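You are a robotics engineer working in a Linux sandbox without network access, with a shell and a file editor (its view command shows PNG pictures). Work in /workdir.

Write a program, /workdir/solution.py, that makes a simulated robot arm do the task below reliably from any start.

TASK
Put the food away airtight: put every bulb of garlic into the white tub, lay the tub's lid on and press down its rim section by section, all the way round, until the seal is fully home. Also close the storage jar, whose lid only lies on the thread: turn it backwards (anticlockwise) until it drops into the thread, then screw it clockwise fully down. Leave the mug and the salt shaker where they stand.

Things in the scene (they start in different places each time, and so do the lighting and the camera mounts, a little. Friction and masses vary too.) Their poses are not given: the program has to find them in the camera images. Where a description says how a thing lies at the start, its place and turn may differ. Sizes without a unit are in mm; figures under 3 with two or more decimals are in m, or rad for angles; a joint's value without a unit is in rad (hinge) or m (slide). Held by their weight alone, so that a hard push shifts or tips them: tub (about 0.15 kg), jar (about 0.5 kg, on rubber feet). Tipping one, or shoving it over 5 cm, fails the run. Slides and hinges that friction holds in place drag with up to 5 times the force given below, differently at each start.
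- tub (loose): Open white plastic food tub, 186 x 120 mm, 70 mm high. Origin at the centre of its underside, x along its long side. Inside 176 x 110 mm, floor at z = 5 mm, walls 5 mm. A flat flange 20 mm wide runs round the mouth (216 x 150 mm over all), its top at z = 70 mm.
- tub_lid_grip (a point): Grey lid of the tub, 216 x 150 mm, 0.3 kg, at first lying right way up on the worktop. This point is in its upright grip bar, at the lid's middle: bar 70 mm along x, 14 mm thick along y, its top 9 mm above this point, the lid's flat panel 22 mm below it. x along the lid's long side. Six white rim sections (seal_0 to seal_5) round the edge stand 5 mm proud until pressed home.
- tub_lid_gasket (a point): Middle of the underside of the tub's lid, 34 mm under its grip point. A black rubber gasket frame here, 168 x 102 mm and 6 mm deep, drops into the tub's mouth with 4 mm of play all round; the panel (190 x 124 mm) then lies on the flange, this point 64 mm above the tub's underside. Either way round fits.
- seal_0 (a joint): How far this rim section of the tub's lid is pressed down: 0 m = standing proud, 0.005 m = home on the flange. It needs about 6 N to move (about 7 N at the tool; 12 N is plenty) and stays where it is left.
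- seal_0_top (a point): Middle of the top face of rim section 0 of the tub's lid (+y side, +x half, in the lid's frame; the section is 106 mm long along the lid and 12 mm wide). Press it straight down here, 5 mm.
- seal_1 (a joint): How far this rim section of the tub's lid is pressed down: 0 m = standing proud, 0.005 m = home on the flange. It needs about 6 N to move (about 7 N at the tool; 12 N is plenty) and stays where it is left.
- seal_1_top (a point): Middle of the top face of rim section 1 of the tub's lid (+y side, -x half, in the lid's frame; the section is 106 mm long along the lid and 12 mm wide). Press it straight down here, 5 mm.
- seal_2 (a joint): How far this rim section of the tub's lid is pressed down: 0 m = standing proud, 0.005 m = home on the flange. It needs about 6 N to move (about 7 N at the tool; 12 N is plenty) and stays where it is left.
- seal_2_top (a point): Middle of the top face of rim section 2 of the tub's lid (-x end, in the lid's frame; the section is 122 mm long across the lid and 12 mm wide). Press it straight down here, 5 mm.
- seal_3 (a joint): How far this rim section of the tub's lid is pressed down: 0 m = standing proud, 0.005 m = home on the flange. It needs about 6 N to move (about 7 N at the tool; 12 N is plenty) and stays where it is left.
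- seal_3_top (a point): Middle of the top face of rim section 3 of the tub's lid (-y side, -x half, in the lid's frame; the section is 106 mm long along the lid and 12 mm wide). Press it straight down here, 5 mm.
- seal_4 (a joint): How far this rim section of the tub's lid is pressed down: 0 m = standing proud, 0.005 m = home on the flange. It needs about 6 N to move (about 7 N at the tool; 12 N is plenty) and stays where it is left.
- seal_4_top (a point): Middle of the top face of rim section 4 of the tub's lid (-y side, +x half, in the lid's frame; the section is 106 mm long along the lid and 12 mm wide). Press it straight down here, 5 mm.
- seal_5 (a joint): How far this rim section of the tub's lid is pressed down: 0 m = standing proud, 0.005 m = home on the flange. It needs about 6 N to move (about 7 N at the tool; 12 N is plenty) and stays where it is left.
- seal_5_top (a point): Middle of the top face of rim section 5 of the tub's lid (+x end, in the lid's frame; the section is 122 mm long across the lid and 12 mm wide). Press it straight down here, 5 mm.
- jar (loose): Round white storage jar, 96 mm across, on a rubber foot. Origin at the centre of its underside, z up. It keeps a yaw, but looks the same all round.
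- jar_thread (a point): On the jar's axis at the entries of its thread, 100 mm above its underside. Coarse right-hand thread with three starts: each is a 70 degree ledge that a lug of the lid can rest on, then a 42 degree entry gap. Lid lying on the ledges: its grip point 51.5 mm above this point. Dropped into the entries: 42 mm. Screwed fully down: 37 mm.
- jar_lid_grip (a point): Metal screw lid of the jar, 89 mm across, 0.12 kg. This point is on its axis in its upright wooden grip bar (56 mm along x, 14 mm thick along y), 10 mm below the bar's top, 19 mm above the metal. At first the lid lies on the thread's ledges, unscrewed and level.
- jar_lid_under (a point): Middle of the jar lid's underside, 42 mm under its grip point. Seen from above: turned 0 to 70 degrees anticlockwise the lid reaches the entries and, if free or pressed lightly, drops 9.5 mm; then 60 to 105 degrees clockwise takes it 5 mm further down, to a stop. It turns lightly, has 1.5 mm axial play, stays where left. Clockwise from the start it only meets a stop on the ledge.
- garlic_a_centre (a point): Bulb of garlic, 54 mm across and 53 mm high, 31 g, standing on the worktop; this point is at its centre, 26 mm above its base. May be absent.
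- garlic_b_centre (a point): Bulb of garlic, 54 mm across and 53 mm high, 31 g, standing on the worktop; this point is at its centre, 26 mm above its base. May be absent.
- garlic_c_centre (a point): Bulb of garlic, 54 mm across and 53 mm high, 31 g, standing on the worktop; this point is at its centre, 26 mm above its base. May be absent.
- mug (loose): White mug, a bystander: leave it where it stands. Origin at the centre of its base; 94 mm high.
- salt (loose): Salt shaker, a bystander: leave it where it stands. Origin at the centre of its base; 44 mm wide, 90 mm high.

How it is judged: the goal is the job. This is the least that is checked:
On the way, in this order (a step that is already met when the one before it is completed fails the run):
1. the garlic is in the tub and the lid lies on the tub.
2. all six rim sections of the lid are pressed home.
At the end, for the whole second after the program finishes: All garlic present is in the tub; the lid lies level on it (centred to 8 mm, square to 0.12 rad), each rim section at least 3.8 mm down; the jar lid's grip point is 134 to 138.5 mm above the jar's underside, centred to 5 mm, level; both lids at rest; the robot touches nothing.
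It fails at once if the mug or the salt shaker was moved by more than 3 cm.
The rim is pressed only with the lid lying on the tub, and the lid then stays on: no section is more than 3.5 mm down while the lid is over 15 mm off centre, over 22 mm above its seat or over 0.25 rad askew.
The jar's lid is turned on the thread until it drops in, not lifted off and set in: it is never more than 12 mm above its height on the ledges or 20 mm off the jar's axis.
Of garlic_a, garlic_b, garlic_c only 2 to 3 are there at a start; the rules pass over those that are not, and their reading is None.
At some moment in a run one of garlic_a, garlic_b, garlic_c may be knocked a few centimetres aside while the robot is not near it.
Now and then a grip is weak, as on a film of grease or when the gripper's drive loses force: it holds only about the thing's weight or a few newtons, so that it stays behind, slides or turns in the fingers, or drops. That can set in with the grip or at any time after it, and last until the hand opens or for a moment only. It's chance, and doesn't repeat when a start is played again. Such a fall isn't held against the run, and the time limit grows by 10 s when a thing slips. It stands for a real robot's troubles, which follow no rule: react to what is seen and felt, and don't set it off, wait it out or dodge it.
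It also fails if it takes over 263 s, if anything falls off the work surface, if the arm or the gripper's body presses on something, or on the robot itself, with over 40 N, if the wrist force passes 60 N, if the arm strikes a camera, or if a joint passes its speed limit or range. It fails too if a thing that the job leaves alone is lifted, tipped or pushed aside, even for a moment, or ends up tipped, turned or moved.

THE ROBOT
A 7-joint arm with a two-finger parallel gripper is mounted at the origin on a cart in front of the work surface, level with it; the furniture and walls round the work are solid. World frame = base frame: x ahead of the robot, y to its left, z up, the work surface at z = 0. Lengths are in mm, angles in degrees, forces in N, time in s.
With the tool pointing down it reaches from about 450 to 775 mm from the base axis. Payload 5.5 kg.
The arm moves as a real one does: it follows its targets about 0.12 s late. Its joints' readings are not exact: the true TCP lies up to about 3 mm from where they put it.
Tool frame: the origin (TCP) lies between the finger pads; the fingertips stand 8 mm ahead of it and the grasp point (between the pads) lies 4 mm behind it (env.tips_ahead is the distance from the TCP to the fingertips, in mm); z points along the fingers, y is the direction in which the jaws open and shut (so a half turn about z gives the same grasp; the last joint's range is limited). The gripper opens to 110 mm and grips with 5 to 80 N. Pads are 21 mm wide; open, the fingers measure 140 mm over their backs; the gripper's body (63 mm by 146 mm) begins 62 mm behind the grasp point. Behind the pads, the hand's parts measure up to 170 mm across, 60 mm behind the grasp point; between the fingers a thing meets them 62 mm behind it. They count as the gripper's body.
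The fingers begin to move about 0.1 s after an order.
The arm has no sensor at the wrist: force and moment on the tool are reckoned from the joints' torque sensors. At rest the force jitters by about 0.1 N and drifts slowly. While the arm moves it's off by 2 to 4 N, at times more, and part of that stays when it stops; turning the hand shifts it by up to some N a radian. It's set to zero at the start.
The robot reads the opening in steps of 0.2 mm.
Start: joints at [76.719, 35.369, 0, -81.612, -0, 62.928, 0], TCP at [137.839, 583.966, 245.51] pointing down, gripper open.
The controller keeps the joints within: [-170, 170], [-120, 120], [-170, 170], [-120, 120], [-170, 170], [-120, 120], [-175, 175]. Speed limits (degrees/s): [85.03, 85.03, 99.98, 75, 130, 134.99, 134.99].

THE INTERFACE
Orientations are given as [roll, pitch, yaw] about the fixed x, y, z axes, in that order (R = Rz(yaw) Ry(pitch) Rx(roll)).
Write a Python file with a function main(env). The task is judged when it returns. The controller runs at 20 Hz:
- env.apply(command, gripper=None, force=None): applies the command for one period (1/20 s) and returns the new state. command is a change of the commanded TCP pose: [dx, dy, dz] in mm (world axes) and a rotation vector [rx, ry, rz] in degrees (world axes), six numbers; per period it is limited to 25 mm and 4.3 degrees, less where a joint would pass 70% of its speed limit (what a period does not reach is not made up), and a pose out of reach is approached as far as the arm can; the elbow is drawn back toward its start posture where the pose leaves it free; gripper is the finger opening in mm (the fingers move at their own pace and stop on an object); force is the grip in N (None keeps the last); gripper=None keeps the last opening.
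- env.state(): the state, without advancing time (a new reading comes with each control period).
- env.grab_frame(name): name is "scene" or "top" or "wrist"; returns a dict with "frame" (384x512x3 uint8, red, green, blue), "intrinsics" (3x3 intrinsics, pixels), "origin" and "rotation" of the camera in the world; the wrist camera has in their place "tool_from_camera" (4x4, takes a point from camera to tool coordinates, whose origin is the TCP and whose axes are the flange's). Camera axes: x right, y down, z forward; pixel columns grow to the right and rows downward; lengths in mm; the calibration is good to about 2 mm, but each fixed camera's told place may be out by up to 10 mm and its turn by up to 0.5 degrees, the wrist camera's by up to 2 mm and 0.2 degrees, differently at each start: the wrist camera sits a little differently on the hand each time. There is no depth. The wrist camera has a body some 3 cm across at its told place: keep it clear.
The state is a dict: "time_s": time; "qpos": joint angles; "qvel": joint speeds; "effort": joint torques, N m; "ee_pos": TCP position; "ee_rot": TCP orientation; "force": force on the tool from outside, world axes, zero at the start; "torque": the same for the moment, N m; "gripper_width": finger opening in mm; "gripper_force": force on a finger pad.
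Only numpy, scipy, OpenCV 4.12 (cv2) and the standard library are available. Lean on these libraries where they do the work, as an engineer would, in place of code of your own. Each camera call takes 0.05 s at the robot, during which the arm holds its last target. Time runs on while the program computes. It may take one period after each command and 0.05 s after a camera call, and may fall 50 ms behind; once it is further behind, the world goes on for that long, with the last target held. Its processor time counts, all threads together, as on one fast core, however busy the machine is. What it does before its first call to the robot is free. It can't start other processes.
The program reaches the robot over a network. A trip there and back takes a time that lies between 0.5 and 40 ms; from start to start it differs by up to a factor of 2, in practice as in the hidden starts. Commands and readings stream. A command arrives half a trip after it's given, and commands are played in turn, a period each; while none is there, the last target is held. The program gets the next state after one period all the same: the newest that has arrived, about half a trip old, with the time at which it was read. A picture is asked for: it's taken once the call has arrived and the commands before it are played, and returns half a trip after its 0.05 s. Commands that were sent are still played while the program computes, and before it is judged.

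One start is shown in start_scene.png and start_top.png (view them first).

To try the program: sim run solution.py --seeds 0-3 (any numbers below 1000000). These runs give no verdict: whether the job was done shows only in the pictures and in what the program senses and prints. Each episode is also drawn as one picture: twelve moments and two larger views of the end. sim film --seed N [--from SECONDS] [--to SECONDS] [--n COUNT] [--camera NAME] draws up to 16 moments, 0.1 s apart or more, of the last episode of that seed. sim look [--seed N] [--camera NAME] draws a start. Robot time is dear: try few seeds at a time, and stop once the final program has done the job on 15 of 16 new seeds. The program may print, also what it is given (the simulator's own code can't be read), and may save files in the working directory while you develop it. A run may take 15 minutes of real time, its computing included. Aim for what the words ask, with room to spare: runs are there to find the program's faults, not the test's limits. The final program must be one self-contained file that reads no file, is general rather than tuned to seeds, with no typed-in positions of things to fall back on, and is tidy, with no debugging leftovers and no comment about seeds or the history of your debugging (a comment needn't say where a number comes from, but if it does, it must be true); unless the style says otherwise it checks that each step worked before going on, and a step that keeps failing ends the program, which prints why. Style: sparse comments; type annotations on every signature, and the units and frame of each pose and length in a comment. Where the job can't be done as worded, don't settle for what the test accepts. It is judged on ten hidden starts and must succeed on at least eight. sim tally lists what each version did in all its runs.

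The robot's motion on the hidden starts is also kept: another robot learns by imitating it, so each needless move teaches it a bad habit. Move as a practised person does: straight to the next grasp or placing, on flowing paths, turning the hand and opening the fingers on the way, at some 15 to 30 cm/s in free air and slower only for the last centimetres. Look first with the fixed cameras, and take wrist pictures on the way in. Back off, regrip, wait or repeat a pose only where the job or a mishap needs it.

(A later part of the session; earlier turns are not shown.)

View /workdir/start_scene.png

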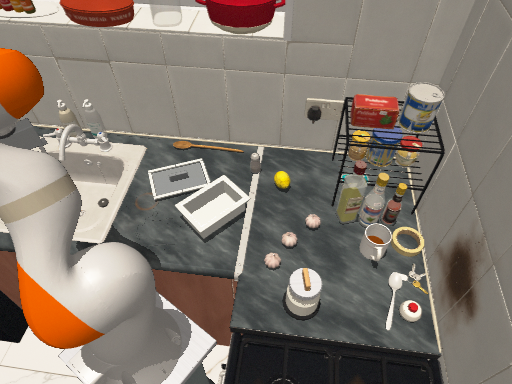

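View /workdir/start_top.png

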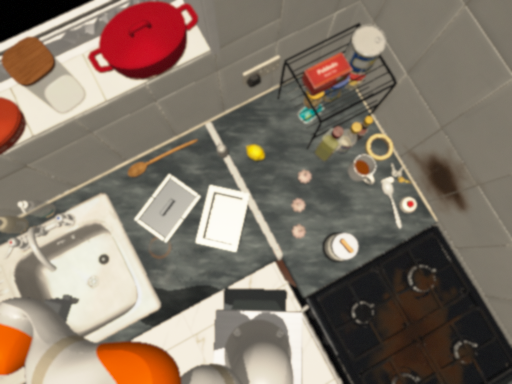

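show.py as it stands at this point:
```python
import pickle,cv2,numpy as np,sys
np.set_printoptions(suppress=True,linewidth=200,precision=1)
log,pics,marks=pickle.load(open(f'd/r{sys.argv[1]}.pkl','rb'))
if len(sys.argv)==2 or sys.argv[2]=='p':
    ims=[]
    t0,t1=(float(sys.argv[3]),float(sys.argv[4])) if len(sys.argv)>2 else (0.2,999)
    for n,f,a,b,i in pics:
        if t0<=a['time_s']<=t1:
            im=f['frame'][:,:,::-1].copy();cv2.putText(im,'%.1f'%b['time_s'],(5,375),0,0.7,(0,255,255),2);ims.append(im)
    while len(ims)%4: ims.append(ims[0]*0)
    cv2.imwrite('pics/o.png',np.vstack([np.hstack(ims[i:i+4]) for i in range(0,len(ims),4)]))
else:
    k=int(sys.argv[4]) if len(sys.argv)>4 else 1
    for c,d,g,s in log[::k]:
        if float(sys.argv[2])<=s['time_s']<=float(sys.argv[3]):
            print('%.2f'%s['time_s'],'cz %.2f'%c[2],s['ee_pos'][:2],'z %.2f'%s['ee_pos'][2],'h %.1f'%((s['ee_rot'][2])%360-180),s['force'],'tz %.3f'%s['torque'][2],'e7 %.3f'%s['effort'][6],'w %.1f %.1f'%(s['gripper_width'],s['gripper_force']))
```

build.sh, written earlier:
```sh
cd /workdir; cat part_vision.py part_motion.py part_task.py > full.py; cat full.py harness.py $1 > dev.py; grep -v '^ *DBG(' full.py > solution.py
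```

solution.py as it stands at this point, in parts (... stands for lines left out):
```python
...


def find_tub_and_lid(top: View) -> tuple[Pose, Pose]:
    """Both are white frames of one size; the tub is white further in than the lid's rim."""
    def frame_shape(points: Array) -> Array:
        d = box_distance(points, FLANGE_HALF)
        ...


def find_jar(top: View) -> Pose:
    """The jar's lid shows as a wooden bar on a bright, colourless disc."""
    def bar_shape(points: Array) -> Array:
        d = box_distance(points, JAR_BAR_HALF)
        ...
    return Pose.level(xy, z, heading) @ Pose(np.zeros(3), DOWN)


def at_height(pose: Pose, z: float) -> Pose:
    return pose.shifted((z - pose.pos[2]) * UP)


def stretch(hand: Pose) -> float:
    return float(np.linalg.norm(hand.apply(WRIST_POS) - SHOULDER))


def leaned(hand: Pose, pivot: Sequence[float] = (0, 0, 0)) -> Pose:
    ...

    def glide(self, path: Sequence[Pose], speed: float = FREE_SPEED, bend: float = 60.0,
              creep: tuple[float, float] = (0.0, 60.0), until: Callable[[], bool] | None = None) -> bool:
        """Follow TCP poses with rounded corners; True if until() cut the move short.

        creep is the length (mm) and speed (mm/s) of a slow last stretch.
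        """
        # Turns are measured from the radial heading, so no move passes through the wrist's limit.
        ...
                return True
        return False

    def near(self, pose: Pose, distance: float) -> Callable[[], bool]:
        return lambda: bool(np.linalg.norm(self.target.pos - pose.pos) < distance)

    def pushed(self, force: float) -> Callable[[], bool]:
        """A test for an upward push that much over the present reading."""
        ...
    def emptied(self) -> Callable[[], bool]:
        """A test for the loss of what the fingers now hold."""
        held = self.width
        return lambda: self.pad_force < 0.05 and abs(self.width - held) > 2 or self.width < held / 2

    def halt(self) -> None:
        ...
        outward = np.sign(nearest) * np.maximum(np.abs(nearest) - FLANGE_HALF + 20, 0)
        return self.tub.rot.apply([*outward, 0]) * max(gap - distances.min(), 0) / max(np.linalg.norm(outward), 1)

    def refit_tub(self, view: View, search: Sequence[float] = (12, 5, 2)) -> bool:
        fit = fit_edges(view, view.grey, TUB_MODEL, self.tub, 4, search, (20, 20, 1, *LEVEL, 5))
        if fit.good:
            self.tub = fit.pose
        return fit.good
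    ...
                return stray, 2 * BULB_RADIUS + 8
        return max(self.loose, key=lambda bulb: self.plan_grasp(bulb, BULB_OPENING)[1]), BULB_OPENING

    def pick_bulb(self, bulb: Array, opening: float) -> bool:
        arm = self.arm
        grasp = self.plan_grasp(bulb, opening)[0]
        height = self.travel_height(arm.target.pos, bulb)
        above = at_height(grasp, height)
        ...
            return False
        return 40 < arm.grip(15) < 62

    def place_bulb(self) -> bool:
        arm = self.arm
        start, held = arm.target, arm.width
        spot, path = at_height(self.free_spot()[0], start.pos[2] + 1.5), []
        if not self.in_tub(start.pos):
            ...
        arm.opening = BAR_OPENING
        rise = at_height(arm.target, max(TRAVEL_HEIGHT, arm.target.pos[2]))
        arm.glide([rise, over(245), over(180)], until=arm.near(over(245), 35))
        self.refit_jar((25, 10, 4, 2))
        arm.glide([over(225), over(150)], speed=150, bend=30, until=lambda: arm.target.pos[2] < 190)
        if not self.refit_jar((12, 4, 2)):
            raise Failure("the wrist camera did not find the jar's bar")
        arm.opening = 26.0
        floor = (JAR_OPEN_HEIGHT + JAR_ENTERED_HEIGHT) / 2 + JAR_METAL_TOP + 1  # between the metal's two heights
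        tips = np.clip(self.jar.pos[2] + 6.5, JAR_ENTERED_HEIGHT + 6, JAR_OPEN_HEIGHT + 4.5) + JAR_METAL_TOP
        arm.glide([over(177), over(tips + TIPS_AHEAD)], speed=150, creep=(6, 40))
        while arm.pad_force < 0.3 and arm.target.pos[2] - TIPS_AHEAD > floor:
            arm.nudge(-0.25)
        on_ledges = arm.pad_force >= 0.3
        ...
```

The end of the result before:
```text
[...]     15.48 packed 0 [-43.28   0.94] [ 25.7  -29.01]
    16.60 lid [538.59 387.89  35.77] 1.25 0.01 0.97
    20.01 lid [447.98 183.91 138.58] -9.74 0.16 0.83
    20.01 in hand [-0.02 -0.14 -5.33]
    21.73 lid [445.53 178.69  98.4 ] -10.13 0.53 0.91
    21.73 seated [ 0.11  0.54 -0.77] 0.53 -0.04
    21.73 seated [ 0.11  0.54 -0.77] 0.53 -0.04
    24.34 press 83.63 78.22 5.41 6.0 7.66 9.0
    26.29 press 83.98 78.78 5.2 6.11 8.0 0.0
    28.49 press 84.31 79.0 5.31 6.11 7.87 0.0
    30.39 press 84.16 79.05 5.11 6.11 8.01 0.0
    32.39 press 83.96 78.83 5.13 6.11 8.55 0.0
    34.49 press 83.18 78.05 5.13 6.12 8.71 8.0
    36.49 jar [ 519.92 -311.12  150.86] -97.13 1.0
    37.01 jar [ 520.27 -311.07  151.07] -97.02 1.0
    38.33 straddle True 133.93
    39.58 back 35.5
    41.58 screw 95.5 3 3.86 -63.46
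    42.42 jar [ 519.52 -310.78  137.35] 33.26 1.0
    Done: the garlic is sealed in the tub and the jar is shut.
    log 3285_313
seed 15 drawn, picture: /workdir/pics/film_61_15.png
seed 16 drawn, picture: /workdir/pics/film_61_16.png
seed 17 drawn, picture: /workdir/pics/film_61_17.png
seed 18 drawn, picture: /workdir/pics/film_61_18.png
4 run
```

```bash
cd /workdir; python3 show.py 3386_276 p 33 39
```

View /workdir/pics/o.png

View /workdir/pics/film_61_18.png

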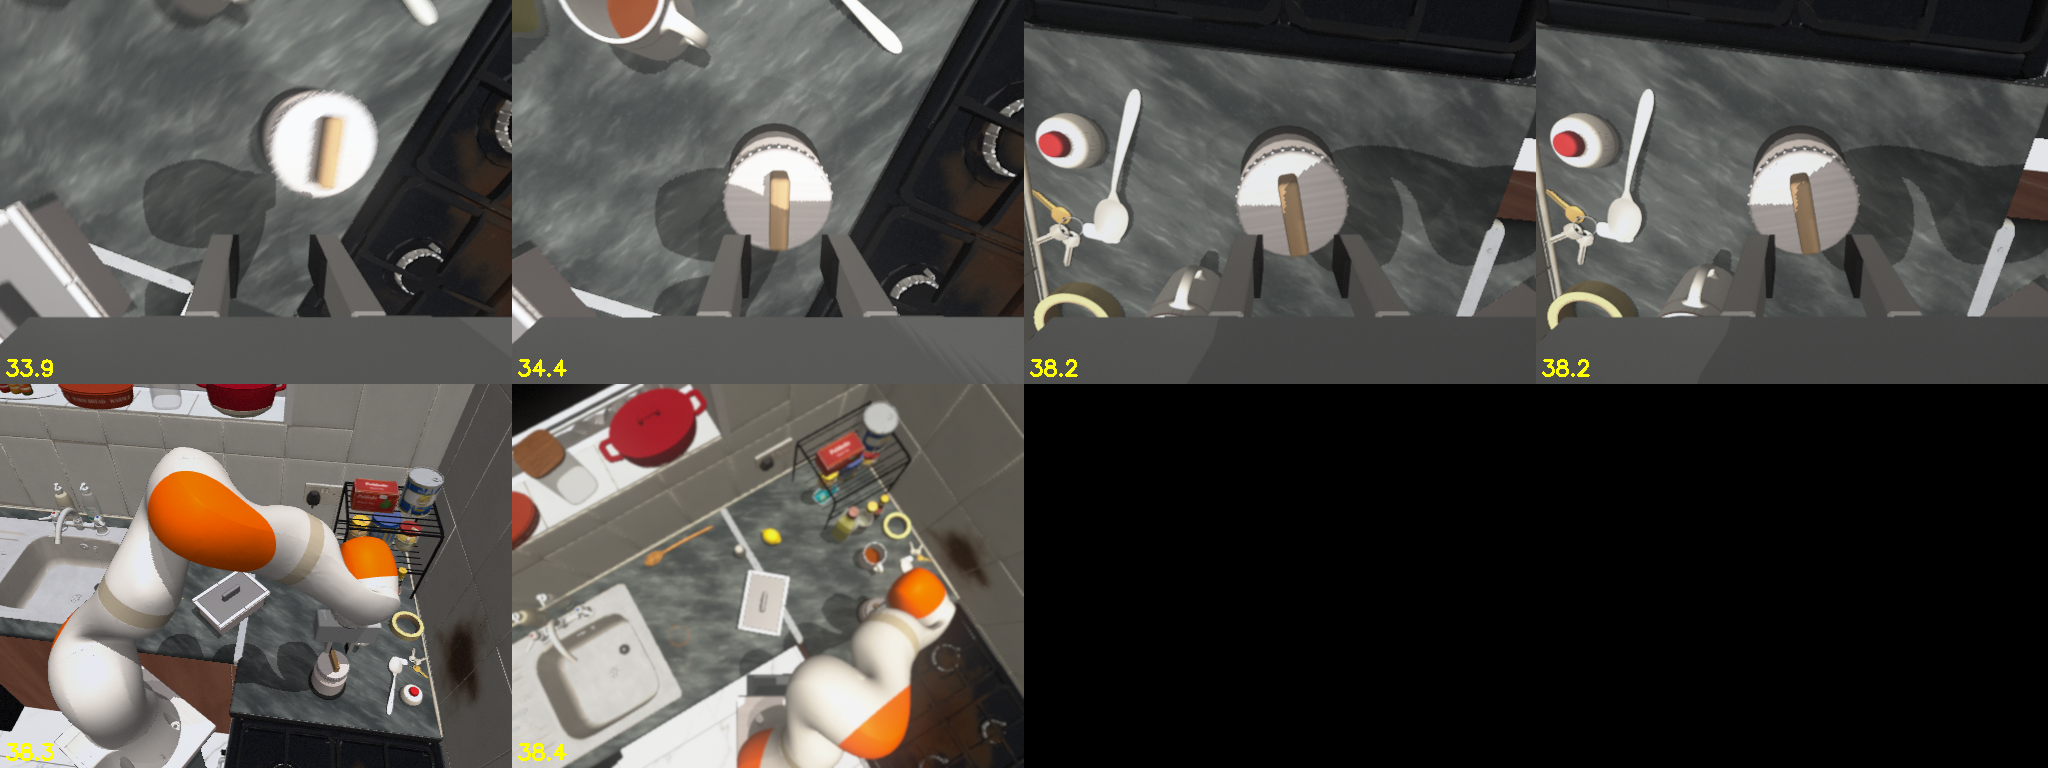

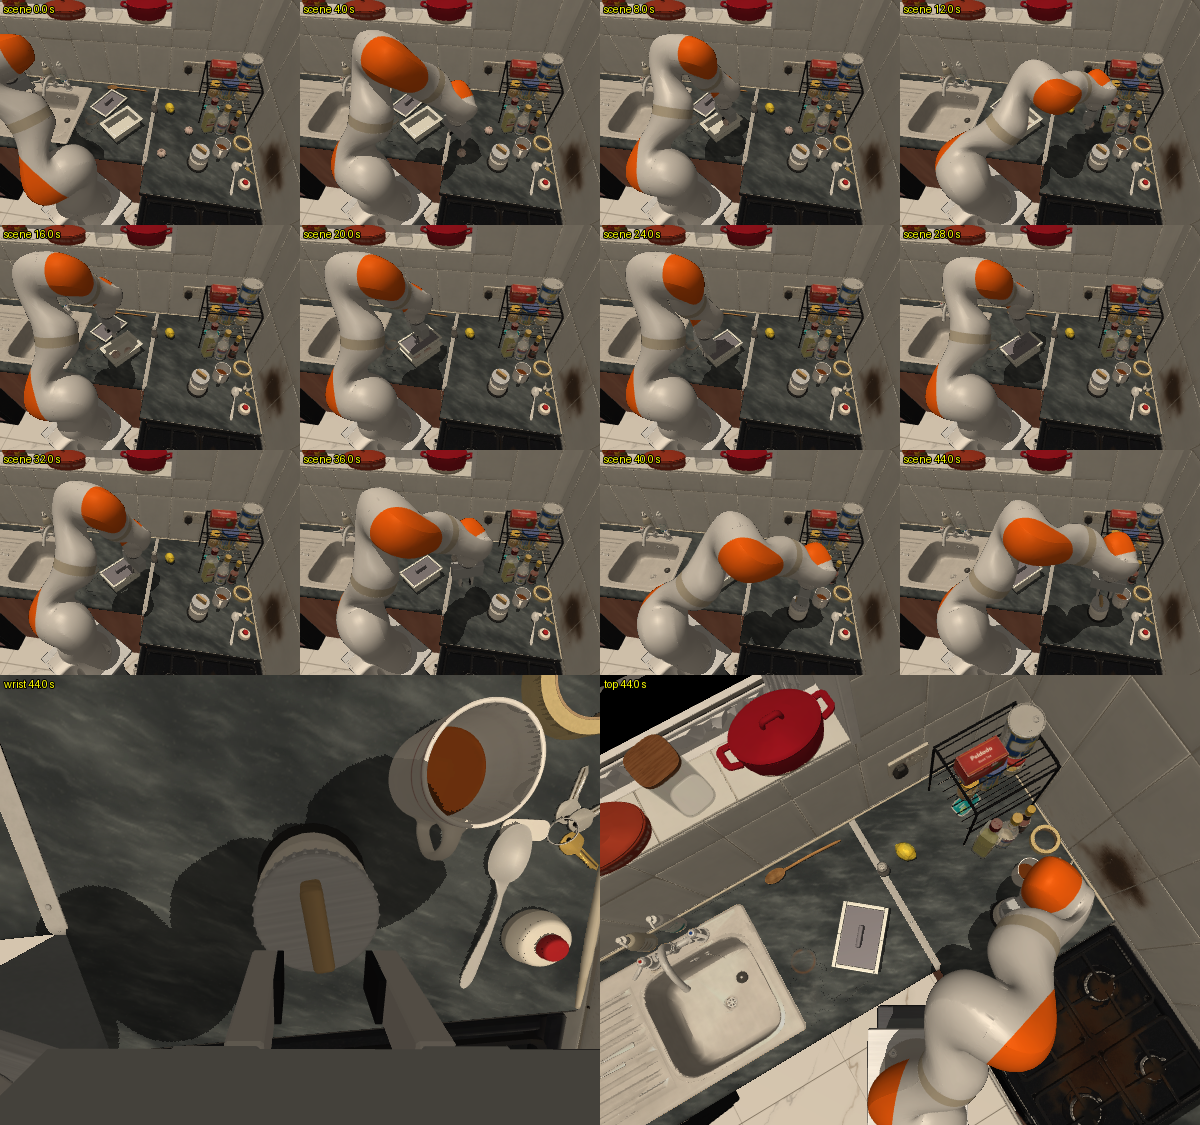

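```bash
cd /workdir; python3 - <<'E'
s=open('part_task.py').read()
s=s.replace('''        self.refit_jar((25, 10, 4, 2))
''','''        self.refit_jar((25, 10, 4, 2))
        self.jar = at_height(self.jar, np.clip(self.jar.pos[2], JAR_ENTERED_HEIGHT, JAR_OPEN_HEIGHT))
''')
s=s.replace('''speed=150, creep=(6, 40))
        while arm.pad_force < 0.3''','''speed=150, creep=(6, 40), until=lambda: arm.pad_force >= 0.3)
        while arm.pad_force < 0.3''')
open('part_task.py','w').write(s)
s=open('part_motion.py').read()
s=s.replace("lambda: self.pad_force < 0.05 and abs(self.width - held) > 2 or self.width < held / 2","lambda: (self.pad_force < 0.05 and abs(self.width - held) > 2) or self.width < held / 2")
open('part_motion.py','w').write(s)
E
sh build.sh; awk 'length>120{print FILENAME":"FNR": "length": "$0}' part_*.py; python3 -m pyflakes solution.py 2>&1 | head; python3 - <<'E'
import ast,re
src=open('/workdir/solution.py').read(); t=ast.parse(src)
for n in t.body:
    if isinstance(n,ast.Assign):
        k=n.targets[0].id
        if len(re.findall(r'\b'+k+r'\b',src))<2: print('unused',k)
for n in ast.walk(t):
    if isinstance(n,ast.FunctionDef):
        if n.returns is None or any(a.annotation is None and a.arg!='self' for a in n.args.args): print('unannotated',n.name)
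        if len(re.findall(r'\b'+n.name+r'\b',src))<2: print('unused fn',n.name)
print(len(src.splitlines()))
E
```

```text
part_motion.py:222: 135:         view = View(shot["frame"], np.array(shot["intrinsics"]), tool @ Pose(mount[:3, 3], Rotation.from_matrix(mount[:3, :3])), clear)
part_task.py:18: 123:     return np.column_stack([centre[0] + radius * np.cos(angles), centre[1] + radius * np.sin(angles), np.full(32, height)])
part_task.py:28: 125:     return float(min(fingers.min(initial=16) / 16, body.min(initial=20) / 20, (camera.min(initial=99) - CAMERA_RADIUS) / 35))
part_task.py:43: 121:         self.tub, from_aside = (fit_edges(view, view.grey, TUB_MODEL, tub, 8, (35, 14, 6), (30, 30, 0.1, *LEVEL, 5)).pose
part_task.py:117: 126:         for rough in find_bulbs(view, inside, PINK_IN_TUB, 0.35) + find_bulbs(view, IN_REACH & ~inside, PINK_ON_WORKTOP, 0.4):
part_task.py:222: 125:         arm.glide([up, at_height(Pose(toward, up.rot), up.pos[2])], bend=45, until=lambda: arm.target.pos[2] > TRAVEL_HEIGHT)
part_task.py:236: 123:         vantages = [at_height(arm.target, 190)] + [hand_pose(p.pos, 230, self.tub_heading()) for p in (self.tub, self.lid)]
part_task.py:431: 128:                     start = leaned(start.shifted(start.rot.apply([FINGER_WIDTH / 2, 0, 0])), (-FINGER_WIDTH / 2, 0, TIPS_AHEAD))
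part_task.py:527: 125:             self.jar = Pose.level(self.jar.pos, shut if tight else self.jar.pos[2] - 5, arm.heading + (8 if entered else -8))
part_vision.py:351: 121:     solid = cv2.morphologyEx(solid, cv2.MORPH_OPEN, cv2.getStructuringElement(cv2.MORPH_ELLIPSE, (narrowest, narrowest)))
part_vision.py:407: 122:     found = [optimize.differential_evolution(cost, bounds, popsize=40, maxiter=60, tol=0, recombination=0.9, polish=False,
unused fn main
unused fn __matmul__
1166
```

```bash
cd /workdir; python3 - <<'E'
def rep(f,pairs):
    s=open(f).read()
    for a,b in pairs:
        assert s.count(a)==1,(f,a,s.count(a))
        s=s.replace(a,b)
    open(f,'w').write(s)
rep('part_motion.py',[('''        view = View(shot["frame"], np.array(shot["intrinsics"]), tool @ Pose(mount[:3, 3], Rotation.from_matrix(mount[:3, :3])), clear)
''','''        camera = tool @ Pose(mount[:3, 3], Rotation.from_matrix(mount[:3, :3]))
        view = View(shot["frame"], np.array(shot["intrinsics"]), camera, clear)
'''),
('''def at_height(pose: Pose, z: float) -> Pose:
''','''def at_height(pose: Pose, z: float) -> Pose:
    """A world pose moved to height z (mm)."""
'''),
('''def stretch(hand: Pose) -> float:
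''','''def stretch(hand: Pose) -> float:
    """Distance (mm) from shoulder to wrist at a world TCP pose."""
'''),
('''"""Follow TCP poses with rounded corners; True if until() cut the move short.

        creep is the length (mm) and speed (mm/s) of a slow last stretch.''','''"""Follow world TCP poses at speed (mm/s); True if until() cut the move short.

        Corners are rounded over bend mm. creep is the length (mm) and speed (mm/s) of a slow last stretch.'''),
('''    def near(self, pose: Pose, distance: float) -> Callable[[], bool]:
''','''    def near(self, pose: Pose, distance: float) -> Callable[[], bool]:
        """A test for the target's coming within distance (mm) of a world pose."""
'''),
])
rep('part_vision.py',[('''    solid = cv2.morphologyEx(solid, cv2.MORPH_OPEN, cv2.getStructuringElement(cv2.MORPH_ELLIPSE, (narrowest, narrowest)))
''','''    disc = cv2.getStructuringElement(cv2.MORPH_ELLIPSE, (narrowest, narrowest))
    solid = cv2.morphologyEx(solid, cv2.MORPH_OPEN, disc)
'''),
('''    found = [optimize.differential_evolution(cost, bounds, popsize=40, maxiter=60, tol=0, recombination=0.9, polish=False,
                                             vectorized=True, updating="deferred", rng=run).x for run in range(3)]
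''','''    found = [optimize.differential_evolution(cost, bounds, popsize=40, maxiter=60, tol=0, recombination=0.9,
                                             polish=False, vectorized=True, updating="deferred", rng=run).x
             for run in range(3)]
'''),
('''    """Both are white frames of one size; the tub is white further in than the lid's rim."""''','''    """Rough world poses. Both are white frames of one size; the tub is white further in than the lid's rim."""'''),
('''    """The jar's lid shows as a wooden bar on a bright, colourless disc."""''','''    """Rough world pose of the jar's lid, which shows as a wooden bar on a bright disc."""'''),
])
rep('part_task.py',[('''    return np.column_stack([centre[0] + radius * np.cos(angles), centre[1] + radius * np.sin(angles), np.full(32, height)])
''','''    return np.column_stack([radius * np.cos(angles), radius * np.sin(angles), np.full(32, height)]) + centre * [1, 1, 0]
'''),
('''    return float(min(fingers.min(initial=16) / 16, body.min(initial=20) / 20, (camera.min(initial=99) - CAMERA_RADIUS) / 35))
''','''    return float(np.min([fingers / 16, body / 20, (camera - CAMERA_RADIUS) / 35], initial=1.0))
'''),
('''        self.tub, from_aside = (fit_edges(view, view.grey, TUB_MODEL, tub, 8, (35, 14, 6), (30, 30, 0.1, *LEVEL, 5)).pose
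                                for view in (top, scene))
''','''        slack = (30, 30, 0.1, *LEVEL, 5)
        self.tub, from_aside = (fit_edges(view, view.grey, TUB_MODEL, tub, 8, (35, 14, 6), slack).pose
                                for view in (top, scene))
'''),
('''        for rough in find_bulbs(view, inside, PINK_IN_TUB, 0.35) + find_bulbs(view, IN_REACH & ~inside, PINK_ON_WORKTOP, 0.4):
''','''        for rough in (find_bulbs(view, inside, PINK_IN_TUB, 0.35)
                      + find_bulbs(view, IN_REACH & ~inside, PINK_ON_WORKTOP, 0.4)):
'''),
('''        arm.glide([up, at_height(Pose(toward, up.rot), up.pos[2])], bend=45, until=lambda: arm.target.pos[2] > TRAVEL_HEIGHT)
''','''        onward = at_height(Pose(toward, up.rot), up.pos[2])
        arm.glide([up, onward], bend=45, until=lambda: arm.target.pos[2] > TRAVEL_HEIGHT)
'''),
('''        vantages = [at_height(arm.target, 190)] + [hand_pose(p.pos, 230, self.tub_heading()) for p in (self.tub, self.lid)]
''','''        vantages = [at_height(arm.target, 190)]
        vantages += [hand_pose(thing.pos, 230, self.tub_heading()) for thing in (self.tub, self.lid)]
'''),
('''                    start = leaned(start.shifted(start.rot.apply([FINGER_WIDTH / 2, 0, 0])), (-FINGER_WIDTH / 2, 0, TIPS_AHEAD))
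''','''                    start = start.shifted(start.rot.apply([FINGER_WIDTH / 2, 0, 0]))
                    start = leaned(start, (-FINGER_WIDTH / 2, 0, TIPS_AHEAD))
'''),
('''            self.jar = Pose.level(self.jar.pos, shut if tight else self.jar.pos[2] - 5, arm.heading + (8 if entered else -8))
''','''            lag = 8 if entered else -8  # the bar trails the loose fingers
            self.jar = Pose.level(self.jar.pos, shut if tight else self.jar.pos[2] - 5, arm.heading + lag)
'''),
('''    def pick_bulb(self, bulb: Array, opening: float) -> bool:
''','''    def pick_bulb(self, bulb: Array, opening: float) -> bool:
        """Head for a bulb (mm, world), measure it on the way in and grip it; True if it is held."""
'''),
('''    def place_bulb(self) -> bool:
''','''    def place_bulb(self) -> bool:
        """Set the held bulb down in the tub; False if it was lost on the way."""
'''),
('''    def refit_tub(self, view: View, search: Sequence[float] = (12, 5, 2)) -> bool:
''','''    def refit_tub(self, view: View, search: Sequence[float] = (12, 5, 2)) -> bool:
        """Measure the tub anew; this and the other refits take search (mm) and slack as fit_edges does."""
'''),
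])
E
sh build.sh; awk 'length>120{print FILENAME":"FNR": "length}' solution.py; grep -c DBG solution.py; sed -n '/^# ---* the job/,$p' solution.py
```

```text
0
# ---------------------------------------------------------------- the job

ATTEMPTS = 4
TRAVEL_HEIGHT = 140.0  # mm, TCP over the worktop
BULB_OPENING = 76.0  # mm
BAR_OPENING = 40.0  # mm
CAGE_OPENING = 17.0  # mm; 3 more than the jar's bar
WRIST_LIMIT = 163.0  # degrees
MAX_REACH = 785.0  # mm from the base axis
LEVEL = (0.05, 0.05)  # degrees of slack about x and y for a thing that stands level


def ring(centre: Array, radius: float, height: float) -> Array:
    """Points (mm, world) round the top of an upright cylinder."""
    angles = np.linspace(0, 2 * np.pi, 32, endpoint=False)
    return np.column_stack([radius * np.cos(angles), radius * np.sin(angles), np.full(32, height)]) + centre * [1, 1, 0]


def hand_room(hand: Pose, opening: float, obstacles: Array) -> float:
    """Clearance of a hand lowered to a world pose from obstacle tops (mm, world); 1 is ample."""
    local = hand.inv().apply(obstacles)
    beside = np.abs(local[:, :2]) - [0, (opening + FINGER_THICKNESS) / 2]
    fingers = np.maximum(box_distance(beside, (FINGER_WIDTH / 2, FINGER_THICKNESS / 2)), local[:, 2] - TIPS_AHEAD)
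    body = np.maximum(box_distance(local, BODY_HALF), local[:, 2] + BODY_BEHIND)
    camera = np.maximum(np.linalg.norm(local[:, :2] - CAMERA_POS[:2], axis=1), local[:, 2] - CAMERA_POS[2])
    return float(np.min([fingers / 16, body / 20, (camera - CAMERA_RADIUS) / 35], initial=1.0))


def apart(point: Array, others: Sequence[Array]) -> bool:
    """Whether a bulb's centre (mm, world) is none of the others."""
    return all(np.linalg.norm(point[:2] - other[:2]) > 32 for other in others)


class Job:
    """What is known of the scene (world poses, mm) and the steps of the task."""

    def __init__(self, env: Any) -> None:
        self.arm = Arm(env)
        top, scene = self.arm.fixed_view("top"), self.arm.fixed_view("scene")
        tub, self.lid = find_tub_and_lid(top)
        slack = (30, 30, 0.1, *LEVEL, 5)
        self.tub, from_aside = (fit_edges(view, view.grey, TUB_MODEL, tub, 8, (35, 14, 6), slack).pose
                                for view in (top, scene))
        self.camera_shift = {"top": np.zeros(3), "scene": self.tub.pos - from_aside.pos}
        self.height_error = 0.0  # mm to add to heights seen by the wrist camera
        self.jar = find_jar(top)
        self.loose = find_bulbs(top, IN_REACH, PINK_ON_WORKTOP, 0.55)[:3]
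        self.packed: list[Array] = []
        self.empty_places: list[Array] = []  # where a closer look found no bulb
        self.bulb_count = len(self.loose)
        if self.bulb_count < 2:
            raise Failure(f"expected 2 or 3 bulbs of garlic but saw {self.bulb_count}")

        heights = height_map(top, replace(scene, camera=scene.camera.shifted(self.camera_shift["scene"])))
        points = np.column_stack([GRID[heights > 0], heights[heights > 0]])
        unknown = cdist(points[:, :2], np.array(self.loose)[:, :2]).min(1) > BULB_RADIUS + 18
        for frame in (self.tub, self.lid):
            unknown &= box_distance(frame.inv().apply(points), FLANGE_HALF) > 20
        self.clutter = points[unknown]

    def fixed_view(self, name: str) -> View:
        view = self.arm.fixed_view(name)
        return replace(view, camera=view.camera.shifted(self.camera_shift[name]))

    # ---- tub

    def tub_heading(self) -> float:
        radial = azimuth(self.tub.pos)
        return radial + wrap(self.tub.yaw - radial, 180)

    def in_tub(self, point: Array) -> bool:
        return bool(box_distance(self.tub.inv().apply(point), MOUTH_HALF) < 0)

    def from_tub(self, half: Sequence[float]) -> Array:
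        """Signed distance (mm) of each GRID cell from a rectangle in the tub's frame."""
        return box_distance((GRID - self.tub.pos[:2]) @ self.tub.rot.as_matrix()[:2, :2], half)

    def clear_of_flange(self, points: Array, gap: float) -> Array:
        """Level shift (mm, world) that leaves points beside the tub gap mm outside its flange."""
        local = self.tub.inv().apply(points)
        distances = box_distance(local, FLANGE_HALF)
        nearest = local[distances.argmin(), :2]
        outward = np.sign(nearest) * np.maximum(np.abs(nearest) - FLANGE_HALF + 20, 0)
        return self.tub.rot.apply([*outward, 0]) * max(gap - distances.min(), 0) / max(np.linalg.norm(outward), 1)

    def refit_tub(self, view: View, search: Sequence[float] = (12, 5, 2)) -> bool:
        """Measure the tub anew; this and the other refits take search (mm) and slack as fit_edges does."""
        fit = fit_edges(view, view.grey, TUB_MODEL, self.tub, 4, search, (20, 20, 1, *LEVEL, 5))
        if fit.good:
            self.tub = fit.pose
        return fit.good

    def fly_over_tub(self) -> None:
        """On the way to the garlic, measure the tub and correct the fixed cameras by it."""
        arm, coarse = self.arm, self.tub
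        over = hand_pose(self.tub.pos, 200, self.tub_heading())
        onward = hand_pose(np.mean(self.loose, 0), TRAVEL_HEIGHT, self.tub_heading())
        arm.opening = BULB_OPENING
        arm.glide([over, onward], until=arm.near(over, 60))
        if not self.refit_tub(arm.wrist_view()[0], (30, 12, 4, 2)):
            arm.glide([over])
            if not self.refit_tub(arm.wrist_view()[0], (40, 20, 8, 3)):
                raise Failure("the wrist camera did not find the tub")
        shift = (self.tub.pos - coarse.pos) * [1, 1, 0]
        self.camera_shift = {name: old + shift for name, old in self.camera_shift.items()}
        self.lid, self.jar = self.lid.shifted(shift), self.jar.shifted(shift)
        self.loose = [bulb + shift for bulb in self.loose]
        self.clutter = self.clutter + shift

    # ---- garlic

    def bulbs_seen(self, view: View) -> list[Array]:
        """World centres (mm) of the bulbs in a wrist picture."""
        bulbs: list[Array] = []
        inside = self.from_tub(MOUTH_HALF) < 0
        for rough in (find_bulbs(view, inside, PINK_IN_TUB, 0.35)
                      + find_bulbs(view, IN_REACH & ~inside, PINK_ON_WORKTOP, 0.4)):
            guess = Pose.level(rough, BULB_HEIGHT + TUB_FLOOR * self.in_tub(rough), 0)
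            fit = fit_edges(view, view.red, BULB_MODEL, guess, 0.008, (10, 4), (10, 10, 0.1, *LEVEL, 0.05))
            if fit.support > 0.35 and apart(fit.pose.pos, bulbs):
                bulbs.append(fit.pose.pos)
        return bulbs

    def travel_height(self, start: Array, end: Array) -> float:
        """TCP height (mm) for a level move between two world points."""
        past_jar = cdist(np.linspace(start[:2], end[:2], 30), [self.jar.pos[:2]]).min() < JAR_RADIUS + 35
        return TRAVEL_HEIGHT + 70 * past_jar

    def plan_grasp(self, bulb: Array, opening: float) -> tuple[Pose, float]:
        """The world TCP pose for a bulb that keeps the hand clear with least turning, and its merit."""
        others = [other for other in self.loose + self.packed if apart(other, [bulb])]
        known = np.vstack([ring(self.jar.pos, JAR_RADIUS, JAR_OPEN_HEIGHT + JAR_METAL_TOP),
                           ring(self.jar.pos, JAR_BAR_HALF[0], JAR_OPEN_HEIGHT + JAR_BAR_TOP),
                           *(self.tub.apply(along(rectangle(FLANGE_HALF, 0, inset), 30)) for inset in (0, 10, 20)),
                           *(ring(other, BULB_RADIUS, 2 * BULB_HEIGHT) for other in others)])
        suspected = self.clutter[np.linalg.norm(self.clutter[:, :2] - bulb[:2], axis=1) < 150]
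        centre = bulb if self.in_tub(bulb) else bulb + self.clear_of_flange(bulb[None], 17)
        turns = np.arange(-110, 111, 10)
        grasps = [hand_pose(centre, bulb[2] - 2, self.tub_heading() + turn) for turn in turns]
        sure, unsure = (np.array([hand_room(g, opening, points) for g in grasps]) for points in (known, suspected))
        # The height map errs on the high side, so a clash with a known thing weighs more.
        merits = np.minimum(sure, unsure) + 8 * np.minimum(sure, 0) - np.abs(turns) / 300
        cramped = merits.max() < 0
        return leaned(grasps[merits.argmax()].shifted(7 * cramped * UP)), float(merits.max())

    def free_spot(self) -> tuple[Pose, float]:
        """World TCP pose for the next bulb, toward an end of the tub if it fits, and the gap (mm) it leaves."""
        reach = 57 if self.bulb_count > 2 else 42
        offsets = np.arange(reach, -reach - 1, -1)
        spots = Pose.level(self.tub.pos, 0, self.tub_heading()).apply(offsets[:, None] * [1, 0, 0])
        gaps = np.full(len(spots), 20.0)
        for bulb in self.packed:
            gaps = np.minimum(gaps, np.linalg.norm(spots[:, :2] - bulb[:2], axis=1) - 2 * BULB_RADIUS)
        best = np.argmax(gaps + 0.01 * np.abs(offsets))
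        return leaned(hand_pose(spots[best], TUB_FLOOR + BULB_HEIGHT, self.tub_heading())), float(gaps[best])

    def next_bulb(self) -> tuple[Array, float]:
        """The bulb to pick (mm, world) and the opening for it: a loose one, unless one in the tub is in the way."""
        if self.free_spot()[1] < -9:
            stray = min(self.packed, key=lambda bulb: abs(self.tub.inv().apply(bulb)[0]))
            if self.plan_grasp(stray, 2 * BULB_RADIUS + 8)[1] > 0.05:
                return stray, 2 * BULB_RADIUS + 8
        return max(self.loose, key=lambda bulb: self.plan_grasp(bulb, BULB_OPENING)[1]), BULB_OPENING

    def pick_bulb(self, bulb: Array, opening: float) -> bool:
        """Head for a bulb (mm, world), measure it on the way in and grip it; True if it is held."""
        arm = self.arm
        grasp = self.plan_grasp(bulb, opening)[0]
        height = self.travel_height(arm.target.pos, bulb)
        above = at_height(grasp, height)
        arm.opening = opening
        rise = [at_height(arm.target, height)] if arm.target.pos[2] < height - 30 else []
        arm.glide([*rise, above, grasp], until=arm.near(above, 55))
        seen = [other for other in self.bulbs_seen(arm.wrist_view()[0]) if self.in_tub(other) == self.in_tub(bulb)]
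        self.loose = [other for other in self.loose if other is not bulb]
        self.packed = [other for other in self.packed if other is not bulb]
        if not seen or cdist([bulb], seen).min() > 75:
            self.empty_places.append(bulb)
            return False
        bulb = seen.pop(cdist([bulb], seen).argmin())
        self.loose = [next((new for new in seen if np.linalg.norm(new - old) < 50), old) for old in self.loose]

        grasp, merit = self.plan_grasp(bulb, opening)
        if np.linalg.norm(grasp.pos[:2]) > MAX_REACH:
            raise Failure("a bulb of garlic lies out of reach")
        creep = (25, 90) if merit > -0.5 else (85, 20)  # feel the way in where the hand may not fit
        pushed = arm.pushed(9)
        if arm.glide([at_height(grasp, height), grasp], creep=creep, until=lambda: pushed() or arm.pad_force > 3):
            arm.halt()
            return False
        return 40 < arm.grip(15) < 62

    def place_bulb(self) -> bool:
        """Set the held bulb down in the tub; False if it was lost on the way."""
        arm = self.arm
        start, held = arm.target, arm.width
        spot, path = at_height(self.free_spot()[0], start.pos[2] + 1.5), []
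        if not self.in_tub(start.pos):
            spot = spot.shifted(TUB_FLOOR * UP)
            aside = self.clear_of_flange(start.pos[None], BULB_RADIUS + 6)
            path = [start.shifted(aside + 10 * UP)] if aside.any() else []
        height = self.travel_height(start.pos, spot.pos)
        path += [at_height(path[0] if path else start, height), at_height(spot, height), spot]
        # Should the bulb fall, fingers that stay this far apart will not come down on top of it.
        arm.opening = held - 10
        pushed, emptied = arm.pushed(9), arm.emptied()
        if arm.glide(path, creep=(35, 100), until=lambda: emptied() or pushed()):
            arm.halt()
        arm.hold(0.1)
        if emptied():
            return False
        arm.release(held + 9)
        return True

    def check_packed(self) -> bool:
        """Leave the tub, curving toward the next pick, and count the bulbs in it on the way."""
        arm = self.arm
        up = at_height(arm.target, TRAVEL_HEIGHT + 15)
        toward = np.mean(self.loose, 0) if self.loose else self.lid.pos
        onward = at_height(Pose(toward, up.rot), up.pos[2])
        arm.glide([up, onward], bend=45, until=lambda: arm.target.pos[2] > TRAVEL_HEIGHT)
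        view = arm.wrist_view()[0]
        self.refit_tub(view)
        seen = [bulb for bulb in self.bulbs_seen(view) if self.in_tub(bulb)]
        hidden = [bulb for bulb in self.packed
                  if apart(bulb, seen) and not view.sees(view.project(ring(bulb, BULB_RADIUS, bulb[2]))[None]).all()]
        self.packed = seen + hidden
        return len(self.packed) + len(self.loose) == self.bulb_count

    def search_bulbs(self) -> None:
        """Find every bulb again after a mishap, from further off each time."""
        arm = self.arm
        arm.opening = 2 * BULB_RADIUS + 6
        vantages = [at_height(arm.target, 190)]
        vantages += [hand_pose(thing.pos, 230, self.tub_heading()) for thing in (self.tub, self.lid)]
        for number, vantage in enumerate(vantages):
            arm.glide([vantage])
            arm.opening = BULB_OPENING
            arm.hold(0.3)
            view = arm.wrist_view()[0]
            seen = self.bulbs_seen(view)
            if number < 2 and self.in_tub(vantage.pos):
                self.refit_tub(view)
                self.packed = [bulb for bulb in seen if self.in_tub(bulb)]
            self.loose = [bulb for bulb in seen if not self.in_tub(bulb)]
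            for name in ("scene", "top"):
                if len(self.packed) + len(self.loose) < self.bulb_count:
                    outside = IN_REACH & (self.from_tub(MOUTH_HALF) > 20)
                    found = find_bulbs(self.fixed_view(name), outside, PINK_ON_WORKTOP, 0.62)
                    self.loose += [bulb for bulb in found if apart(bulb, self.loose + self.empty_places)]
            if len(self.packed) + len(self.loose) == self.bulb_count:
                return
        raise Failure(f"found {len(self.packed) + len(self.loose)} of the {self.bulb_count} bulbs of garlic")

    def pack_garlic(self) -> None:
        misses = 0
        for _ in range(self.bulb_count + 2 * ATTEMPTS):
            before = len(self.packed)
            if not (self.pick_bulb(*self.next_bulb()) and self.place_bulb() and self.check_packed()):
                print("A bulb is not where it should be; looking for it.")
                self.search_bulbs()
            if not self.loose:
                return
            misses = 0 if len(self.packed) > before else misses + 1
            if misses > ATTEMPTS:
                break
        raise Failure("the garlic could not be put into the tub")

    # ---- tub lid

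    def refit_lid(self, view: View, search: Sequence[float], slack: Sequence[float]) -> bool:
        fit = fit_edges(view, view.grey, LID_MODEL, self.lid, 4, search, slack)
        if fit.good:
            self.lid = fit.pose
        return fit.good

    def lid_grasp(self, back: float = 0.0) -> Pose:
        """World TCP pose on the lid's bar, or back mm short of it, turned the way nearer to the tub's heading."""
        flip = 180 * (abs(wrap(self.lid.yaw - self.tub_heading())) > 90)
        return leaned(self.lid @ hand_pose((0, 0), -6, flip)) @ Pose.level((0, 0), -back, 0)

    def lid_seat(self) -> Pose:
        """World pose of the lid lying on the tub."""
        return Pose.level(self.tub.pos, self.tub.pos[2] - TUB_HEIGHT + LID_SEATED_HEIGHT,
                          self.lid.yaw + wrap(self.tub.yaw - self.lid.yaw, 180))

    def lid_seated(self) -> bool:
        """With its gasket on the flange the lid stands a few mm high and aslant."""
        error = self.lid_seat().inv() @ self.lid
        return bool(np.abs(error.pos).max() < 6 and error.pos[2] < 1.6 and error.tilt < 1.1 and abs(error.yaw) < 5)

    def approach_lid(self, fallen: bool) -> bool:
        """Head for the lid's bar and measure the lid on the way in."""
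        arm = self.arm
        arm.opening = BAR_OPENING
        above = self.lid_grasp(125)
        arm.glide([above, self.lid_grasp()], bend=30 if fallen else 60, until=arm.near(above, 20 if fallen else 40))
        view = arm.wrist_view()[0]
        if not fallen:
            return self.refit_lid(view, (20, 8, 3, 2), (20, 20, 2, *LEVEL, 8))
        fit = fit_fallen_lid([view], self.tub, [self.lid, Pose.level(self.lid.pos, LID_GRIP_HEIGHT, self.lid.yaw)])
        self.lid = fit.pose
        return fit.support > 0.6 and self.lid.apply(LID_MODEL)[:, 2].min() > 8

    def grasp_lid(self) -> bool:
        arm = self.arm
        back = np.clip(0.8 * (arm.target.pos[2] - self.lid.pos[2]), 40, 110)
        if arm.glide([self.lid_grasp(back), self.lid_grasp()], creep=(30, 80), until=arm.pushed(9)):
            arm.halt()
            return False
        # A light grip lets the bar slide if the lid lands on the flange.
        return 11 < arm.grip(15) < 18

    def lay_lid(self, goal: Pose) -> bool:
        """Carry the lid to a world pose, see on the way down how it sits in the hand, and let go."""
        arm = self.arm
        in_hand = arm.target.inv() @ self.lid  # the lid's pose in the tool frame
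        emptied = arm.emptied()

        def lost() -> bool:
            if arm.pad_force > 1:
                self.lid = arm.pose @ in_hand
            return emptied()

        aside = np.zeros(3)
        if self.lid.pos[2] < TUB_HEIGHT and self.lid.tilt < 10:
            aside = self.clear_of_flange(self.lid.apply(along(rectangle(FLANGE_HALF, 0), 30)), 3)
        height = LID_SEATED_HEIGHT + 55
        path = [self.lid.shifted(aside + 10 * UP)] if aside.any() else []
        path += [Pose.level(self.lid.pos + aside, height + self.lid.tilt, self.lid.yaw), at_height(goal, height), goal]
        near_goal = arm.near(goal @ in_hand.inv(), 32)
        arm.glide([pose @ in_hand.inv() for pose in path], speed=220, bend=35, creep=(35, 70),
                  until=lambda: lost() or (near_goal() and arm.target.pos[2] < arm.pose.pos[2] - 2))
        if lost():
            arm.halt()
            return False
        view, tool = arm.wrist_view()
        self.lid = tool @ in_hand
        if not self.refit_lid(view, (10, 4, 2, 2), (5, 2, 8, 0.2, 5, 0.5)) or arm.pad_force < 1:
            return False
        in_hand = tool.inv() @ self.lid

        down = goal.shifted(2 * UP) @ in_hand.inv()
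        pushed = arm.pushed(7)
        if arm.glide([down.shifted(12 * UP), down], speed=70, creep=(7, 18), until=lambda: lost() or pushed()):
            arm.halt()
        arm.hold(0.1)
        self.lid = goal
        arm.release(BAR_OPENING)
        arm.glide([arm.target.shifted(38 * UP)])
        return self.refit_lid(arm.wrist_view()[0], (4, 2, 2), (5, 5, 8, 5, 5, 3))

    def search_lid(self, last_rest: Pose) -> None:
        """Find the lid again after a mishap; it may have stayed where it last rested (world pose)."""
        arm = self.arm
        arm.opening = BAR_OPENING
        for height in (190, 270):
            arm.glide([arm.target @ Pose.level((0, 0), -35, 0), hand_pose(self.lid.pos, height, arm.heading)], bend=20)
            arm.hold(0.15)
            view = arm.wrist_view()[0]
            fit = fit_edges(view, view.grey, LID_MODEL, last_rest, 4, (6, 3, 2), (5, 5, 1, *LEVEL, 3), LID_HOLE)
            if fit.support < 0.9 or last_rest.pos[2] > LID_GRIP_HEIGHT + 6:
                fit = find_fallen_lid([view, self.fixed_view("scene")], self.tub, self.lid)
            if fit.good:
                self.lid = fit.pose
                return
        raise Failure("the tub's lid could not be found again")

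    def recheck_tub(self) -> bool:
        """Look whether the lid has pushed the tub; False if it hides too much of it."""
        arm = self.arm
        arm.glide([hand_pose(self.tub.pos, 210, self.tub_heading())])
        arm.hold(0.1)
        lid = np.vstack([rectangle(FLANGE_HALF, z, -4) for z in (RIM_TOP, -LID_GRIP_HEIGHT)])
        return self.refit_tub(arm.wrist_view()[0].without(self.lid.apply(lid)), (30, 12, 4, 2))

    def cover_tub(self) -> None:
        home, blind = None, 0
        for attempt in range(ATTEMPTS + 2):
            found = self.approach_lid(attempt > 0)
            start, home = self.lid, home or self.lid
            # A lid that keeps missing the mouth and hides the tub is set aside for a clear look.
            set_aside = blind > 1
            held = found and self.grasp_lid()
            laid = held and self.lay_lid(home if set_aside else self.lid_seat())
            if not (laid and (set_aside or self.lid_seated())):
                print("The tub's lid is not where it should be; looking for it.")
                self.search_lid(start)
            if self.lid_seated():
                return
            if held and (set_aside or np.linalg.norm(self.lid.pos - home.pos) > 15):
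                blind = 0 if self.recheck_tub() else blind + 1
        raise Failure("the lid could not be laid on the tub")

    def press_section(self, top: float, doubt: float) -> tuple[float, bool]:
        """Press straight down, ever more slowly, until the section meets its stop.

        top is the world height (mm) of the section's top, which may be doubt mm lower.
        Returns that height as felt and whether the section went home.
        """
        arm = self.arm
        touched, drag, left = False, 6.0, SEAL_TRAVEL
        while left > -2 - doubt and arm.pad_force < drag + 1.5:
            arm.nudge(-np.clip(0.16 * left, 0.07, 0.6))
            if arm.pad_force > 1 and not touched:
                touched, top = True, max(arm.tip_height + 0.25, top - doubt)
            left = arm.tip_height - top + SEAL_TRAVEL
            if left > 2.5:
                drag = np.clip(arm.pad_force, drag, 18)
        return top, touched and -1.5 < left < 0.8

    def press_rim(self) -> None:
        arm = self.arm
        arm.opening, arm.grip_force = 0.0, 20.0
        heading = self.tub_heading()
        lid = Pose.level(self.lid.pos, self.lid.pos[2], heading + wrap(self.lid.yaw - heading, 180))
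        top, doubt = lid.pos[2] + RIM_TOP, 3.5
        for number, seal in enumerate(SEALS):
            for _ in range(2):
                start = hand_pose(lid.apply([*seal, 0]), top + doubt + 1.2 + TIPS_AHEAD, heading)
                if stretch(start) < MIN_STRETCH:
                    # A leaning hand presses with the far edge of its fingertips.
                    start = start.shifted(start.rot.apply([FINGER_WIDTH / 2, 0, 0]))
                    start = leaned(start, (-FINGER_WIDTH / 2, 0, TIPS_AHEAD))
                clear = max(arm.target.pos[2], top + 25)
                if arm.glide([at_height(arm.target, clear), at_height(start, clear), start], bend=20, creep=(3, 30),
                             until=lambda: arm.pad_force > 3 and arm.target.pos[2] < arm.pose.pos[2] - 1):
                    arm.halt()
                    raise Failure(f"section {number + 1} of the rim stands too high: the lid is not on its seat")
                (top, home), doubt = self.press_section(top, doubt), 1.0
                if home:
                    break
            else:
                raise Failure(f"section {number + 1} of the rim did not go home")
        self.height_error = top - lid.pos[2] - RIM_TOP

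    # ---- jar

    def refit_jar(self, search: Sequence[float]) -> bool:
        view = self.arm.wrist_view()[0]
        lowered = self.jar.shifted(-self.height_error * UP)
        fit = fit_edges(view, np.minimum(view.yellow, 0.3), BAR_MODEL, lowered, 0.015, search, (20, 20, 8, *LEVEL, 15))
        if fit.good:
            self.jar = fit.pose.shifted(self.height_error * UP)
        return fit.good

    def straddle_bar(self) -> bool:
        """Bring the fingers down either side of the jar's bar, loosely, so that the lid can sink between them.

        Returns whether the fingertips met the lid up on the ledges; if not, it is already in the thread.
        """
        arm = self.arm
        middle = azimuth(self.jar.pos) + 32  # leaves the wrist most room for the turns to come
        heading = middle + wrap(self.jar.yaw - middle, 180)

        def over(z: float) -> Pose:
            return hand_pose(self.jar.pos, z, heading + wrap(self.jar.yaw - heading, 180))

        arm.opening = BAR_OPENING
        rise = at_height(arm.target, max(TRAVEL_HEIGHT, arm.target.pos[2]))
        arm.glide([rise, over(245), over(180)], until=arm.near(over(245), 35))
        self.refit_jar((25, 10, 4, 2))
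        self.jar = at_height(self.jar, np.clip(self.jar.pos[2], JAR_ENTERED_HEIGHT, JAR_OPEN_HEIGHT))
        arm.glide([over(225), over(150)], speed=150, bend=30, until=lambda: arm.target.pos[2] < 190)
        if not self.refit_jar((12, 4, 2)):
            raise Failure("the wrist camera did not find the jar's bar")
        arm.opening = 26.0
        floor = (JAR_OPEN_HEIGHT + JAR_ENTERED_HEIGHT) / 2 + JAR_METAL_TOP + 1  # between the metal's two heights
        tips = np.clip(self.jar.pos[2] + 6.5, JAR_ENTERED_HEIGHT + 6, JAR_OPEN_HEIGHT + 4.5) + JAR_METAL_TOP
        arm.glide([over(177), over(tips + TIPS_AHEAD)], speed=150, creep=(6, 40), until=lambda: arm.pad_force >= 0.3)
        while arm.pad_force < 0.3 and arm.target.pos[2] - TIPS_AHEAD > floor:
            arm.nudge(-0.25)
        on_ledges = arm.pad_force >= 0.3
        if on_ledges:
            arm.halt()
        arm.opening = CAGE_OPENING
        return on_ledges

    def turn_back(self) -> bool:
        """Turn anticlockwise, fingertips resting on the lid; True once it has fallen away under them."""
        arm = self.arm
        ledge, turned, rate = arm.tip_height, 0.0, 0.0
        for _ in range(160):
            if arm.pad_force < 0.6:
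                if arm.tip_height < ledge - 0.8:
                    return True
                rise, rate = -0.16, max(rate - 1, 0)
            else:
                rise, rate = np.clip(0.015 * (arm.pad_force - 2.5), -0.04, 0.1), min(rate + 0.5, 2.5)
            if turned > 120 or arm.wrist_angle < -WRIST_LIMIT:
                break
            arm.nudge(rise, rate)
            turned += rate
        return False

    def screw_down(self) -> bool:
        """Turn clockwise; True when the thread's stop is felt."""
        arm = self.arm
        turned, rate, stiff = 0.0, 0.0, 0
        while stiff < 3 and turned < 150 and arm.wrist_angle < WRIST_LIMIT:
            rate = min(rate + 0.5, 1.0 if stiff else 3.0 if turned < 65 else 2.0)
            arm.nudge(0.0, -rate)
            turned += rate
            stiff = stiff + 1 if arm.pad_force > 1.6 and turned > 15 else 0
        return stiff == 3

    def close_jar(self) -> None:
        arm = self.arm
        shut = None  # world height (mm) at which the camera should see the lid once it is down
        for attempt in range(ATTEMPTS):
            on_ledges = self.straddle_bar()
            if shut is None:
                shut = self.jar.pos[2] - (JAR_OPEN_HEIGHT if on_ledges else JAR_ENTERED_HEIGHT) + JAR_SHUT_HEIGHT
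            entered = not on_ledges or self.turn_back()
            tight = entered and self.screw_down()
            lag = 8 if entered else -8  # the bar trails the loose fingers
            self.jar = Pose.level(self.jar.pos, shut if tight else self.jar.pos[2] - 5, arm.heading + lag)
            arm.release(BAR_OPENING)
            arm.glide([at_height(arm.target, 195)])
            if self.refit_jar((12, 4, 2)) and tight and self.jar.pos[2] < shut + 2 + attempt:
                return
            print("The jar's lid is not down yet; taking it again.")
        raise Failure("the jar's lid could not be screwed down")


def main(env: Any) -> None:
    cv2.setNumThreads(1)
    try:
        job = Job(env)
        job.fly_over_tub()
        job.pack_garlic()
        job.cover_tub()
        job.press_rim()
        job.close_jar()
    except Failure as failure:
        print(f"Stopped: {failure}.")
    else:
        print("Done: the garlic is sealed in the tub and the jar is shut.")
```

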